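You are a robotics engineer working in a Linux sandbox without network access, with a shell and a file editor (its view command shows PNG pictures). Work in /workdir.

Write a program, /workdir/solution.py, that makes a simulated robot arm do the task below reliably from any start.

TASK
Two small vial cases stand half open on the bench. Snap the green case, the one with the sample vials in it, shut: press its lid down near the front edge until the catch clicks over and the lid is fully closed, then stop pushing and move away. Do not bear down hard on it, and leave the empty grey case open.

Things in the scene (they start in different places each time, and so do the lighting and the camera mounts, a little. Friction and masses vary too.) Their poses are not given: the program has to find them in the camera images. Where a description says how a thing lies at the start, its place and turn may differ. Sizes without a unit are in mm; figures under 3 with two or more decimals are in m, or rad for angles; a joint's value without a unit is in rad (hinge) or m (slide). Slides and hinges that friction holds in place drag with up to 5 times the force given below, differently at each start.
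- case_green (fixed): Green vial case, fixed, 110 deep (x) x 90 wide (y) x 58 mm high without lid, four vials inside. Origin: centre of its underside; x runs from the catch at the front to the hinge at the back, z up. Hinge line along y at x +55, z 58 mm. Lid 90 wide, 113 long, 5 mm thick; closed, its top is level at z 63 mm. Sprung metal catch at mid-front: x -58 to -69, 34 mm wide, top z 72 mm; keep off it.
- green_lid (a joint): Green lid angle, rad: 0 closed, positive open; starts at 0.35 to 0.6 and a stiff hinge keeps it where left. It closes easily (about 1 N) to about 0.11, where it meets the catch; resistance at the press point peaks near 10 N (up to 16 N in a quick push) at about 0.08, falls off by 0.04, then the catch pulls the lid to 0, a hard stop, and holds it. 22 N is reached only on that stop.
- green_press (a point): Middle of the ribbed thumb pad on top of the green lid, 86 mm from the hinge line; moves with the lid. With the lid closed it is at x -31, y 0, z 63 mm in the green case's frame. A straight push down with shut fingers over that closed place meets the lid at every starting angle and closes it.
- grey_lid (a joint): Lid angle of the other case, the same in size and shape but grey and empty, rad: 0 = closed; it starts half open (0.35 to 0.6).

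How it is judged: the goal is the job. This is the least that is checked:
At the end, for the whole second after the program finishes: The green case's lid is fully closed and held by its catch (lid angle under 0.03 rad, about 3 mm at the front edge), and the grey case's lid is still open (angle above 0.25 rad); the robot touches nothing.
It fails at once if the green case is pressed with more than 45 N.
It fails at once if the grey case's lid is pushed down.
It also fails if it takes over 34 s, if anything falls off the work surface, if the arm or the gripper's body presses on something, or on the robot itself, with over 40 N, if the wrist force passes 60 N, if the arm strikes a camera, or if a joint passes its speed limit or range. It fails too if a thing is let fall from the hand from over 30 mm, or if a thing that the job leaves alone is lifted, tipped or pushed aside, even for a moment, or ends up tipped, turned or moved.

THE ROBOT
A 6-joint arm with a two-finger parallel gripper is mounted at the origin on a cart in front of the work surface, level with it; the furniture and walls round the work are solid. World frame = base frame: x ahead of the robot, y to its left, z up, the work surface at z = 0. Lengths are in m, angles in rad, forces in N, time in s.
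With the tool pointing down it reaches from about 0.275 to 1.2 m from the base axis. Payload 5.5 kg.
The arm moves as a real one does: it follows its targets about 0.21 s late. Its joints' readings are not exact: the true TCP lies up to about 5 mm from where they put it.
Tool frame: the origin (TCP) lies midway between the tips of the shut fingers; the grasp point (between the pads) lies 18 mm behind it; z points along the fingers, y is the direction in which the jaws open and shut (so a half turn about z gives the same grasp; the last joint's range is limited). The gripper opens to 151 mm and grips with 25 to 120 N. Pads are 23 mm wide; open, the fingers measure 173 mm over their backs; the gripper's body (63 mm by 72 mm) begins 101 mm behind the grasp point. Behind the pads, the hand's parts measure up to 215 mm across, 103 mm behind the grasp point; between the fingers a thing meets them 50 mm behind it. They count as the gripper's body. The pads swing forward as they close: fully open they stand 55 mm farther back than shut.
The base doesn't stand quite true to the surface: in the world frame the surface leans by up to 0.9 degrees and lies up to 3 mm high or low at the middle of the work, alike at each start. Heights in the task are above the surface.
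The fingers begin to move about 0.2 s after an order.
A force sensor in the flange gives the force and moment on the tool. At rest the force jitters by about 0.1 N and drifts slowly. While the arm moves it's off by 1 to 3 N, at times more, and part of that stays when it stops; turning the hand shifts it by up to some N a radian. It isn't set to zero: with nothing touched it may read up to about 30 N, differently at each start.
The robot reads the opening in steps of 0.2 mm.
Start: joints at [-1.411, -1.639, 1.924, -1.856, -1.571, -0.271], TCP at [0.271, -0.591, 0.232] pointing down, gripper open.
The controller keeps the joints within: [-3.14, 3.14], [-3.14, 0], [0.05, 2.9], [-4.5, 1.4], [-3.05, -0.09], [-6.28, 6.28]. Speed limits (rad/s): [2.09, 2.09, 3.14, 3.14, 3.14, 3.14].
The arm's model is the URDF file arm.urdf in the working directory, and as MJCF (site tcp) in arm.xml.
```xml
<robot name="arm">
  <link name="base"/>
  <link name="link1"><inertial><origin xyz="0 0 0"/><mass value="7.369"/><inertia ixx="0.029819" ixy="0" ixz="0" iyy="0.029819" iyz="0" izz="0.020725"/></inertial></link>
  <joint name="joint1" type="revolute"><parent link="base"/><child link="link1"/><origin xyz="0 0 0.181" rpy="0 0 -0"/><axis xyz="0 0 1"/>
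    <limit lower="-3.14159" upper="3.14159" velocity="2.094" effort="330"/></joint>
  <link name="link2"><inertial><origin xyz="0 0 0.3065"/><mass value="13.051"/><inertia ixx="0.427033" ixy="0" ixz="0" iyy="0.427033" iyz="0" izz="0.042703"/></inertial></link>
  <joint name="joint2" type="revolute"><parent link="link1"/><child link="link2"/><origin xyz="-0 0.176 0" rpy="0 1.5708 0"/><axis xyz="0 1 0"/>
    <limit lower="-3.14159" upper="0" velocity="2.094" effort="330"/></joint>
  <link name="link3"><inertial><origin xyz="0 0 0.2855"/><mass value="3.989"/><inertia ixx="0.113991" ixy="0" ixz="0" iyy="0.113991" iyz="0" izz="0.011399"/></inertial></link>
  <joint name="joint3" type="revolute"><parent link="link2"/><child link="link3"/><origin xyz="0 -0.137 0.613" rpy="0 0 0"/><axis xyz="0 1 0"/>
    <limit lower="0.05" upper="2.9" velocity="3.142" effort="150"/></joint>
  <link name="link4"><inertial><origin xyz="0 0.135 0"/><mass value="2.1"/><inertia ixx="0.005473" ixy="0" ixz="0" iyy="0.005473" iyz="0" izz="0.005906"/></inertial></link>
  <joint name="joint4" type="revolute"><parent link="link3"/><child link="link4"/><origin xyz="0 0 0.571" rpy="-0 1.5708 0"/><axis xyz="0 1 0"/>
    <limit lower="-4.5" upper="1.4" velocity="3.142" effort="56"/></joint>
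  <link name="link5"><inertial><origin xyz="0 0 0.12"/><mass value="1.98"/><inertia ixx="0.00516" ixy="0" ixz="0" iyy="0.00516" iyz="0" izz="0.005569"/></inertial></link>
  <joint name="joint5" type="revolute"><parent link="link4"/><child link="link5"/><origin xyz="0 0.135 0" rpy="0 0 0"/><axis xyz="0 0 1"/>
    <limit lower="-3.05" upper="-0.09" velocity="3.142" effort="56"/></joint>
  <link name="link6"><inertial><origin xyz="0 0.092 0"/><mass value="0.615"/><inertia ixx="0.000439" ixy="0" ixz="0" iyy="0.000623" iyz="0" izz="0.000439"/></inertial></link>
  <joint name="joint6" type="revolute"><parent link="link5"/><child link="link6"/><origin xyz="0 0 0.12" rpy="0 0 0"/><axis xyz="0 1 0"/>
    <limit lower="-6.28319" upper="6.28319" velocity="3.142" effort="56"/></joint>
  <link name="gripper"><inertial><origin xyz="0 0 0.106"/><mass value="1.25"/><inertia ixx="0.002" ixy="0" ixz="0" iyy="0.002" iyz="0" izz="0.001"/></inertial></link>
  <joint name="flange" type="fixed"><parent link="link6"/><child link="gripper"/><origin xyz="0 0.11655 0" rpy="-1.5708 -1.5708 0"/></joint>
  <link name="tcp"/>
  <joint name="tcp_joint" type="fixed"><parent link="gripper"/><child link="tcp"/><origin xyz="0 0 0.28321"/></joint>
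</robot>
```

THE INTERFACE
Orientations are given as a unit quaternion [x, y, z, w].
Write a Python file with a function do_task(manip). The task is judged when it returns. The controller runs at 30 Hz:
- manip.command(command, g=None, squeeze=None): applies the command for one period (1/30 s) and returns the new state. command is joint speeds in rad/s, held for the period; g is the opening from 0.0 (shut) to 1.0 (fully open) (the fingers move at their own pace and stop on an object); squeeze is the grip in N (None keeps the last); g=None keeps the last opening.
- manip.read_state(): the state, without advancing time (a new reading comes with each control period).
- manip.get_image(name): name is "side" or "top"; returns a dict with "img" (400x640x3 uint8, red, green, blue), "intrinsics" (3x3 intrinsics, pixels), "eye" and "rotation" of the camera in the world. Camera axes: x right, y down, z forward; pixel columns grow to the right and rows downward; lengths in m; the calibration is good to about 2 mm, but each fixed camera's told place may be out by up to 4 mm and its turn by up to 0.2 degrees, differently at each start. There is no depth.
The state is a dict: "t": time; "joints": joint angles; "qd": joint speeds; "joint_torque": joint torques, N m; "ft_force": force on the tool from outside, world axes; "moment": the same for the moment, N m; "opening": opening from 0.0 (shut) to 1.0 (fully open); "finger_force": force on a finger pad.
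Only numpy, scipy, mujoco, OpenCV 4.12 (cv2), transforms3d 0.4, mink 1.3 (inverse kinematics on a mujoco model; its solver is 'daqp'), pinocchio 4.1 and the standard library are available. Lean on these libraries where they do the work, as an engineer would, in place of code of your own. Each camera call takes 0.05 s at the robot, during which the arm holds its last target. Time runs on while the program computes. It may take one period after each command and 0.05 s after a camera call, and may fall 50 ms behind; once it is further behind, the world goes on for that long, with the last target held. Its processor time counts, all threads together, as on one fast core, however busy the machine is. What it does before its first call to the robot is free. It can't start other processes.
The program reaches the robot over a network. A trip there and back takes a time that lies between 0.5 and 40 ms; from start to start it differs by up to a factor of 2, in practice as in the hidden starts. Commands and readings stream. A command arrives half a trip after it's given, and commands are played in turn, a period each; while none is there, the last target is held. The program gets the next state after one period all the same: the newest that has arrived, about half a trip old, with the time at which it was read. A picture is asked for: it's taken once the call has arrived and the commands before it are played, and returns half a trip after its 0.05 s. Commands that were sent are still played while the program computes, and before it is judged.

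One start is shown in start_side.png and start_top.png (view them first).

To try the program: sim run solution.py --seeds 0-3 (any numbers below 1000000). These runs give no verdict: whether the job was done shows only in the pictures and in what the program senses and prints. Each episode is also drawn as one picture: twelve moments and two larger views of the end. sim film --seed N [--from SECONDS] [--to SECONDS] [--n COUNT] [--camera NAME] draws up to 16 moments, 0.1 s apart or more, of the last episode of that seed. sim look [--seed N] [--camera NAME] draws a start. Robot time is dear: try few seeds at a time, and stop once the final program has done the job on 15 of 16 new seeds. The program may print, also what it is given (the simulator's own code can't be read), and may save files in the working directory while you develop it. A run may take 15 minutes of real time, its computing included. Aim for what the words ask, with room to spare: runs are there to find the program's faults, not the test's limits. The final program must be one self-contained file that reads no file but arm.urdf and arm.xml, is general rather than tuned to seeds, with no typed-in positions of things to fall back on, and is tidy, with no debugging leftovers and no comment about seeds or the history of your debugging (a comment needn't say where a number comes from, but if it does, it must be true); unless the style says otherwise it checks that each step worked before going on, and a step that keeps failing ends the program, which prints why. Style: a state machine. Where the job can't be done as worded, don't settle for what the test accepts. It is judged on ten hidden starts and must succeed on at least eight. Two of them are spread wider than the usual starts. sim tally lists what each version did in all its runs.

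View /workdir/start_side.png

View /workdir/start_top.png

```bash
cd /workdir; ls -la; cat arm.xml; sim --help; nproc
```

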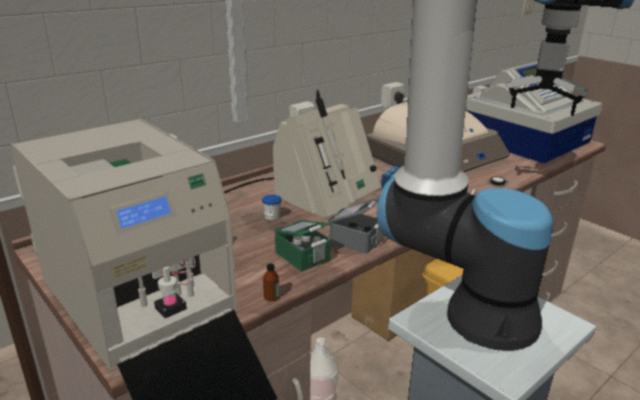

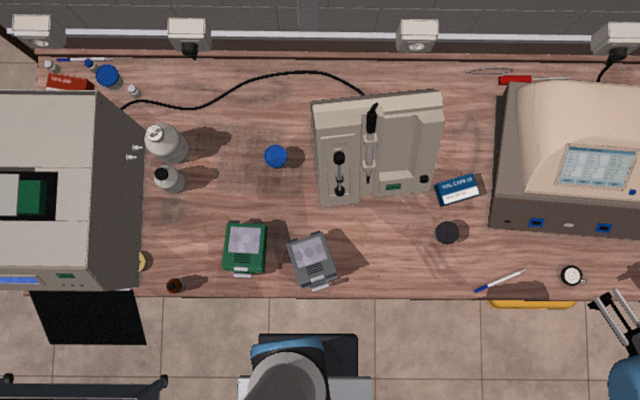

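```text
total 816
drwxr-xr-x  3 agent agent   4096 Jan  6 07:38 .
drwxr-xr-x 23 root  root    4096 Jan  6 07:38 ..
-rw-r--r--  1 agent agent   2863 Jan  1  1970 arm.urdf
-rw-r--r--  1 agent agent   1917 Jan  1  1970 arm.xml
drwxr-xr-x  2 agent agent   4096 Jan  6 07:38 pics
-rw-r--r--  1 agent agent 379619 Jan  1  1970 start_side.png
-rw-r--r--  1 agent agent 431686 Jan  1  1970 start_top.png
<mujoco model="arm">
  <compiler angle="radian" eulerseq="XYZ"/>
  <worldbody>
    <body name="link1" pos="0 0 0.181" euler="0 0 -0">
      <joint name="joint1" axis="0 0 1" range="-3.14159 3.14159" armature="7.42"/>
      <inertial pos="0 0 0" mass="7.369" fullinertia="0.029819 0.029819 0.020725 0 0 0"/>
      <body name="link2" pos="-0 0.176 0" euler="0 1.5708 0">
        <joint name="joint2" axis="0 1 0" range="-3.14159 0" armature="7.43"/>
        <inertial pos="0 0 0.3065" mass="13.051" fullinertia="0.427033 0.427033 0.042703 0 0 0"/>
        <body name="link3" pos="0 -0.137 0.613" euler="0 0 0">
          <joint name="joint3" axis="0 1 0" range="0.05 2.9" armature="2.79"/>
          <inertial pos="0 0 0.2855" mass="3.989" fullinertia="0.113991 0.113991 0.011399 0 0 0"/>
          <body name="link4" pos="0 0 0.571" euler="-0 1.5708 0">
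            <joint name="joint4" axis="0 1 0" range="-4.5 1.4" armature="0.85"/>
            <inertial pos="0 0.135 0" mass="2.1" fullinertia="0.005473 0.005473 0.005906 0 0 0"/>
            <body name="link5" pos="0 0.135 0" euler="0 0 0">
              <joint name="joint5" axis="0 0 1" range="-3.05 -0.09" armature="0.842"/>
              <inertial pos="0 0 0.12" mass="1.98" fullinertia="0.00516 0.00516 0.005569 0 0 0"/>
              <body name="link6" pos="0 0 0.12" euler="0 0 0">
                <joint name="joint6" axis="0 1 0" range="-6.28319 6.28319" armature="0.833"/>
                <inertial pos="0 0.092 0" mass="0.615" fullinertia="0.000439 0.000623 0.000439 0 0 0"/>
                <body name="gripper" pos="0 0.11655 0" euler="-1.5708 -1.5708 0">
                  <inertial pos="0 0 0.106" mass="1.25" diaginertia="0.002 0.002 0.001"/>
                  <site name="tcp" pos="0 0 0.28321"/>
                </body>
              </body>
            </body>
          </body>
        </body>
      </body>
    </body>
  </worldbody>
</mujoco>usage: sim [-h] {run,look,film,tally} ...

positional arguments:
  {run,look,film,tally}

options:
  -h, --help            show this help message and exit
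4
```

```bash
cd /workdir; sim run --help; sim look --help; sim film --help; ls pics; for s in 0 1 2; do sim look --seed $s; done; ls pics
```

```text
usage: sim run [-h] [--seeds SEEDS] [--film] program

positional arguments:
  program

options:
  -h, --help     show this help message and exit
  --seeds SEEDS
  --film
usage: sim look [-h] [--seed SEED] [--camera CAMERA]

options:
  -h, --help       show this help message and exit
  --seed SEED
  --camera CAMERA
usage: sim film [-h] [--seed SEED] [--from START] [--to STOP] [--n N]
                [--camera CAMERA]

options:
  -h, --help       show this help message and exit
  --seed SEED
  --from START
  --to STOP
  --n N
  --camera CAMERA
picture: /workdir/pics/look_1.png
picture: /workdir/pics/look_2.png
picture: /workdir/pics/look_3.png
look_1.png
look_2.png
look_3.png
```

View /workdir/pics/look_2.png

```bash
cd /workdir; python -c "
import cv2
for i in (1,2,3): print(cv2.imread(f'pics/look_{i}.png').shape)
a=cv2.imread('start_top.png')[200:310,200:360]; b=cv2.imread('start_side.png')[180:290,250:410]
import numpy as np
cv2.imwrite('z.png',cv2.resize(np.vstack([a,b]),None,fx=6,fy=6,interpolation=cv2.INTER_CUBIC))"
```

View /workdir/z.png

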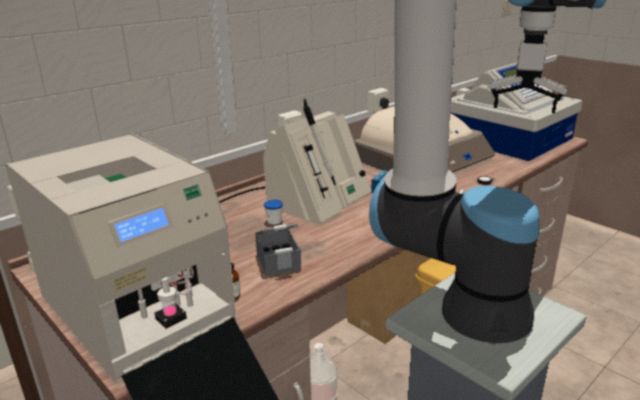

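```text
(400, 640, 3)
(400, 640, 3)
(400, 640, 3)
```

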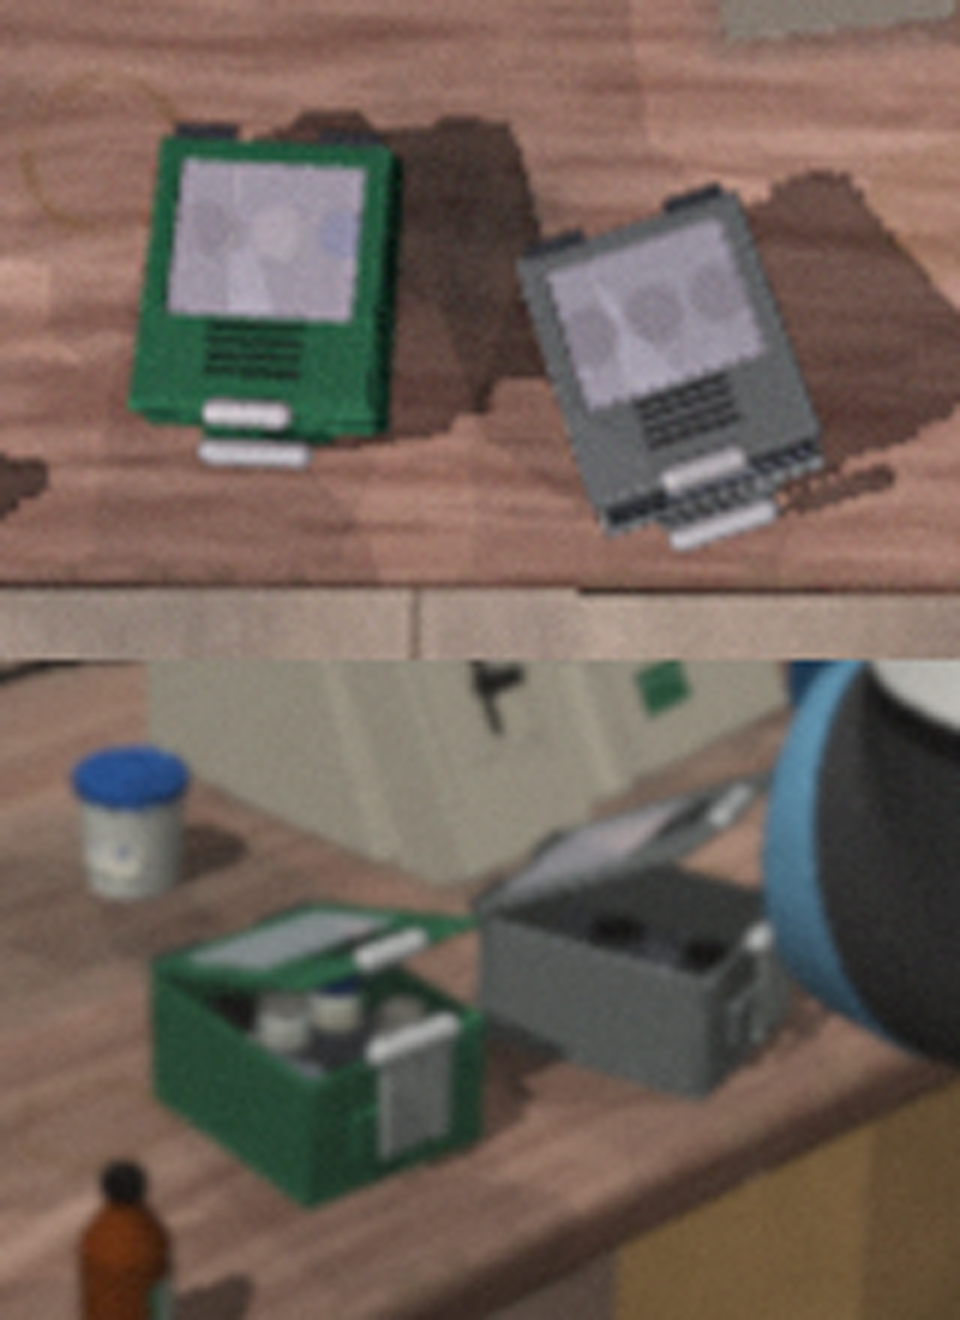

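```bash
cd /workdir; mkdir -p data; cat > capture.py <<'E'
import pickle, time, numpy as np
def do_task(manip):
    d={n:manip.get_image(n) for n in ("top","side")}
    s=manip.read_state(); d["state"]=s
    for n in ("top","side"): print(n,np.round(d[n]["eye"],3),np.round(d[n]["rotation"],3).tolist(),np.round(d[n]["intrinsics"],1).tolist())
    print(s)
    pickle.dump(d,open(f"data/cap_{time.time_ns()}.pkl","wb"))
E
sim run capture.py --seeds 0-5; ls data pics
for s in $(seq 6 29); do sim look --seed $s --camera top; done | tail -1
```

```text
seed 0: ran (1.43 s)
  peaks (forces smoothed over 0.04 s; joint_speed as a share of its limit): {'wrist_N': 0.03, 'joint_speed': 0.0}
  printed:
    top [0.409 0.007 1.398] [0.708, -0.704, 0.041, -0.036] [[578.5, 0.0, 317.8], [0.0, 578.5, 203.9], [0.0, 0.0, 1.0]]
    side [-0.481  0.906  0.694] [-0.327, 0.77, -0.5, 0.225] [[546.7, 0.0, 327.0], [0.0, 546.7, 201.8], [0.0, 0.0, 1.0]]
    {'t': 0.125, 'joints': array([-1.41100042, -1.63869958,  1.92420401, -1.85629819, -1.57079996,
           -0.2710005 ]), 'qd': array([ 2.81667645e-05, -2.78181941e-04, -9.45372402e-04,  1.26763650e-04,
            7.28317152e-04,  3.15989872e-04]), 'joint_torque': array([-1.40582317e-01, -4.10058046e+01, -4.70061765e+01, -4.49131612e+00,
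           -2.35501780e-02, -1.95443567e-03]), 'ft_force': array([ 2.73684929,  4.16463011, -7.01777953]), 'moment': array([ 0.13872257, -0.03200298,  0.04319333]), 'finger_force': 0.0, 'opening': 1.0001923076923076}
seed 1: ran (1.43 s)
  peaks (forces smoothed over 0.04 s; joint_speed as a share of its limit): {'wrist_N': 0.03, 'joint_speed': 0.0}
  printed:
    top [ 0.411 -0.005  1.395] [-0.7, 0.713, -0.034, 0.026] [[578.5, 0.0, 317.8], [0.0, 578.5, 203.9], [0.0, 0.0, 1.0]]
    side [-0.464  0.912  0.717] [-0.326, 0.777, -0.494, 0.215] [[546.7, 0.0, 327.0], [0.0, 546.7, 201.8], [0.0, 0.0, 1.0]]
    {'t': 0.125, 'joints': array([-1.41099667, -1.63869792,  1.9242007 , -1.85629841, -1.57080006,
           -0.27100041]), 'qd': array([ 0.00121095, -0.00049777,  0.00049419,  0.0001744 ,  0.00116174,
           -0.00086006]), 'joint_torque': array([-9.88546096e-02, -4.10018536e+01, -4.70028073e+01, -4.54849329e+00,
           -3.18306807e-02, -4.02350972e-02]), 'ft_force': array([ 0.5154306 , -4.25892489, -1.91429412]), 'moment': array([ 0.00089317,  0.00567191, -0.00539929]), 'finger_force': 0.0, 'opening': 1.0001923076923076}
seed 2: ran (1.43 s)
  peaks (forces smoothed over 0.04 s; joint_speed as a share of its limit): {'wrist_N': 0.03, 'joint_speed': 0.0}
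  printed:
    top [ 0.395 -0.011  1.422] [-0.696, 0.716, -0.038, 0.037] [[578.5, 0.0, 317.8], [0.0, 578.5, 203.9], [0.0, 0.0, 1.0]]
    side [-0.459  0.905  0.712] [-0.331, 0.771, -0.494, 0.229] [[546.7, 0.0, 327.0], [0.0, 546.7, 201.8], [0.0, 0.0, 1.0]]
    {'t': 0.125, 'joints': array([-1.41100041, -1.63869776,  1.92419903, -1.85630103, -1.57079683,
           -0.27099796]), 'qd': array([ 5.17956977e-04,  2.46223381e-04,  1.15988401e-04,  4.16748634e-06,
            5.56208464e-04, -4.61366721e-05]), 'joint_torque': array([-1.74110133e-01, -4.09689625e+01, -4.69586064e+01, -4.48491061e+00,
           -2.48221710e-02, -5.13796350e-02]), 'ft_force': array([-0.40192231, -1.12914812, -5.99978277]), 'moment': array([ 0.04091927, -0.09142607,  0.01743578]), 'finger_force': 0.0, 'opening': 1.0001923076923076}
seed 3: ran (1.42 s)
  peaks (forces smoothed over 0.04 s; joint_speed as a share of its limit): {'wrist_N': 0.03, 'joint_speed': 0.0}
  printed:
    top [ 0.411 -0.012  1.417] [-0.702, 0.711, -0.033, 0.032] [[578.5, 0.0, 317.8], [0.0, 578.5, 203.9], [0.0, 0.0, 1.0]]
    side [-0.482  0.902  0.708] [-0.355, 0.762, -0.497, 0.215] [[546.7, 0.0, 327.0], [0.0, 546.7, 201.8], [0.0, 0.0, 1.0]]
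    {'t': 0.1167, 'joints': array([-1.41100366, -1.63869873,  1.92419841, -1.85630119, -1.57079758,
           -0.27100046]), 'qd': array([-4.45550895e-05,  1.25226506e-04, -8.22261815e-05, -9.24625289e-04,
           -8.30462636e-04, -3.28684523e-04]), 'joint_torque': array([-1.37709729e-01, -4.09376135e+01, -4.69936830e+01, -4.44660344e+00,
           -1.79714391e-03, -2.02990371e-02]), 'ft_force': array([1.83457345, 0.36051704, 0.88260963]), 'moment': array([ 0.00145182, -0.02843294,  0.01547982]), 'finger_force': 0.0, 'opening': 1.0001923076923076}
seed 4: ran (1.43 s)
  peaks (forces smoothed over 0.04 s; joint_speed as a share of its limit): {'wrist_N': 0.03, 'joint_speed': 0.0}
  printed:
    top [ 0.413 -0.006  1.393] [-0.695, 0.717, -0.044, 0.035] [[578.5, 0.0, 317.8], [0.0, 578.5, 203.9], [0.0, 0.0, 1.0]]
    side [-0.475  0.914  0.718] [-0.344, 0.763, -0.503, 0.214] [[546.7, 0.0, 327.0], [0.0, 546.7, 201.8], [0.0, 0.0, 1.0]]
    {'t': 0.125, 'joints': array([-1.41100148, -1.63870058,  1.92419595, -1.85630074, -1.57080133,
           -0.27099732]), 'qd': array([ 2.76762049e-04,  1.17445029e-03, -9.38709259e-05, -3.48163903e-05,
            2.56676351e-05, -4.00765721e-04]), 'joint_torque': array([-1.34867775e-01, -4.10164581e+01, -4.69801031e+01, -4.46793798e+00,
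            1.92803074e-02, -2.77932670e-02]), 'ft_force': array([-5.63801284, -0.59879936, -1.53308987]), 'moment': array([-0.03734754,  0.15330822,  0.04486437]), 'finger_force': 0.0, 'opening': 1.0001923076923076}
seed 5: ran (1.44 s)
  peaks (forces smoothed over 0.04 s; joint_speed as a share of its limit): {'wrist_N': 0.03, 'joint_speed': 0.0}
  printed:
    top [ 0.386 -0.006  1.422] [-0.699, 0.712, -0.044, 0.039] [[578.5, 0.0, 317.8], [0.0, 578.5, 203.9], [0.0, 0.0, 1.0]]
    side [-0.452  0.902  0.702] [-0.33, 0.774, -0.491, 0.224] [[546.7, 0.0, 327.0], [0.0, 546.7, 201.8], [0.0, 0.0, 1.0]]
    {'t': 0.1333, 'joints': array([-1.4109991 , -1.63869949,  1.92420132, -1.85630297, -1.57080144,
           -0.27099855]), 'qd': array([-0.00035004,  0.00060752, -0.00048992, -0.00081706, -0.00122491,
            0.00056607]), 'joint_torque': array([-1.41998966e-01, -4.09636828e+01, -4.70199344e+01, -4.48952149e+00,
           -3.64689607e-02, -2.46062111e-02]), 'ft_force': array([ 0.37355821, -5.10529064, -0.73794953]), 'moment': array([-0.33344397, -0.01867139, -0.12483602]), 'finger_force': 0.0, 'opening': 1.0001923076923076}
6 run
data:
cap_1799221148481397148.pkl
cap_1799221148546819486.pkl
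cap_1799221148812334191.pkl
cap_1799221149219880499.pkl
cap_1799221152813255573.pkl
cap_1799221152923922788.pkl

pics:
look_1.png
look_2.png
look_3.png
picture: /workdir/pics/look_27.png
```

```bash
cd /workdir; python -c "
import cv2,glob,pickle,numpy as np
ims=[pickle.load(open(f,'rb'))['top']['img'][:,:,::-1] for f in sorted(glob.glob('data/cap*'))]+[cv2.imread(f'pics/look_{i}.png') for i in range(4,28)]
ims=[i[130:340,130:510] for i in ims]
cv2.imwrite('z.png',np.vstack([np.hstack(ims[r*5:r*5+5]) for r in range(6)]))"
```

View /workdir/z.png

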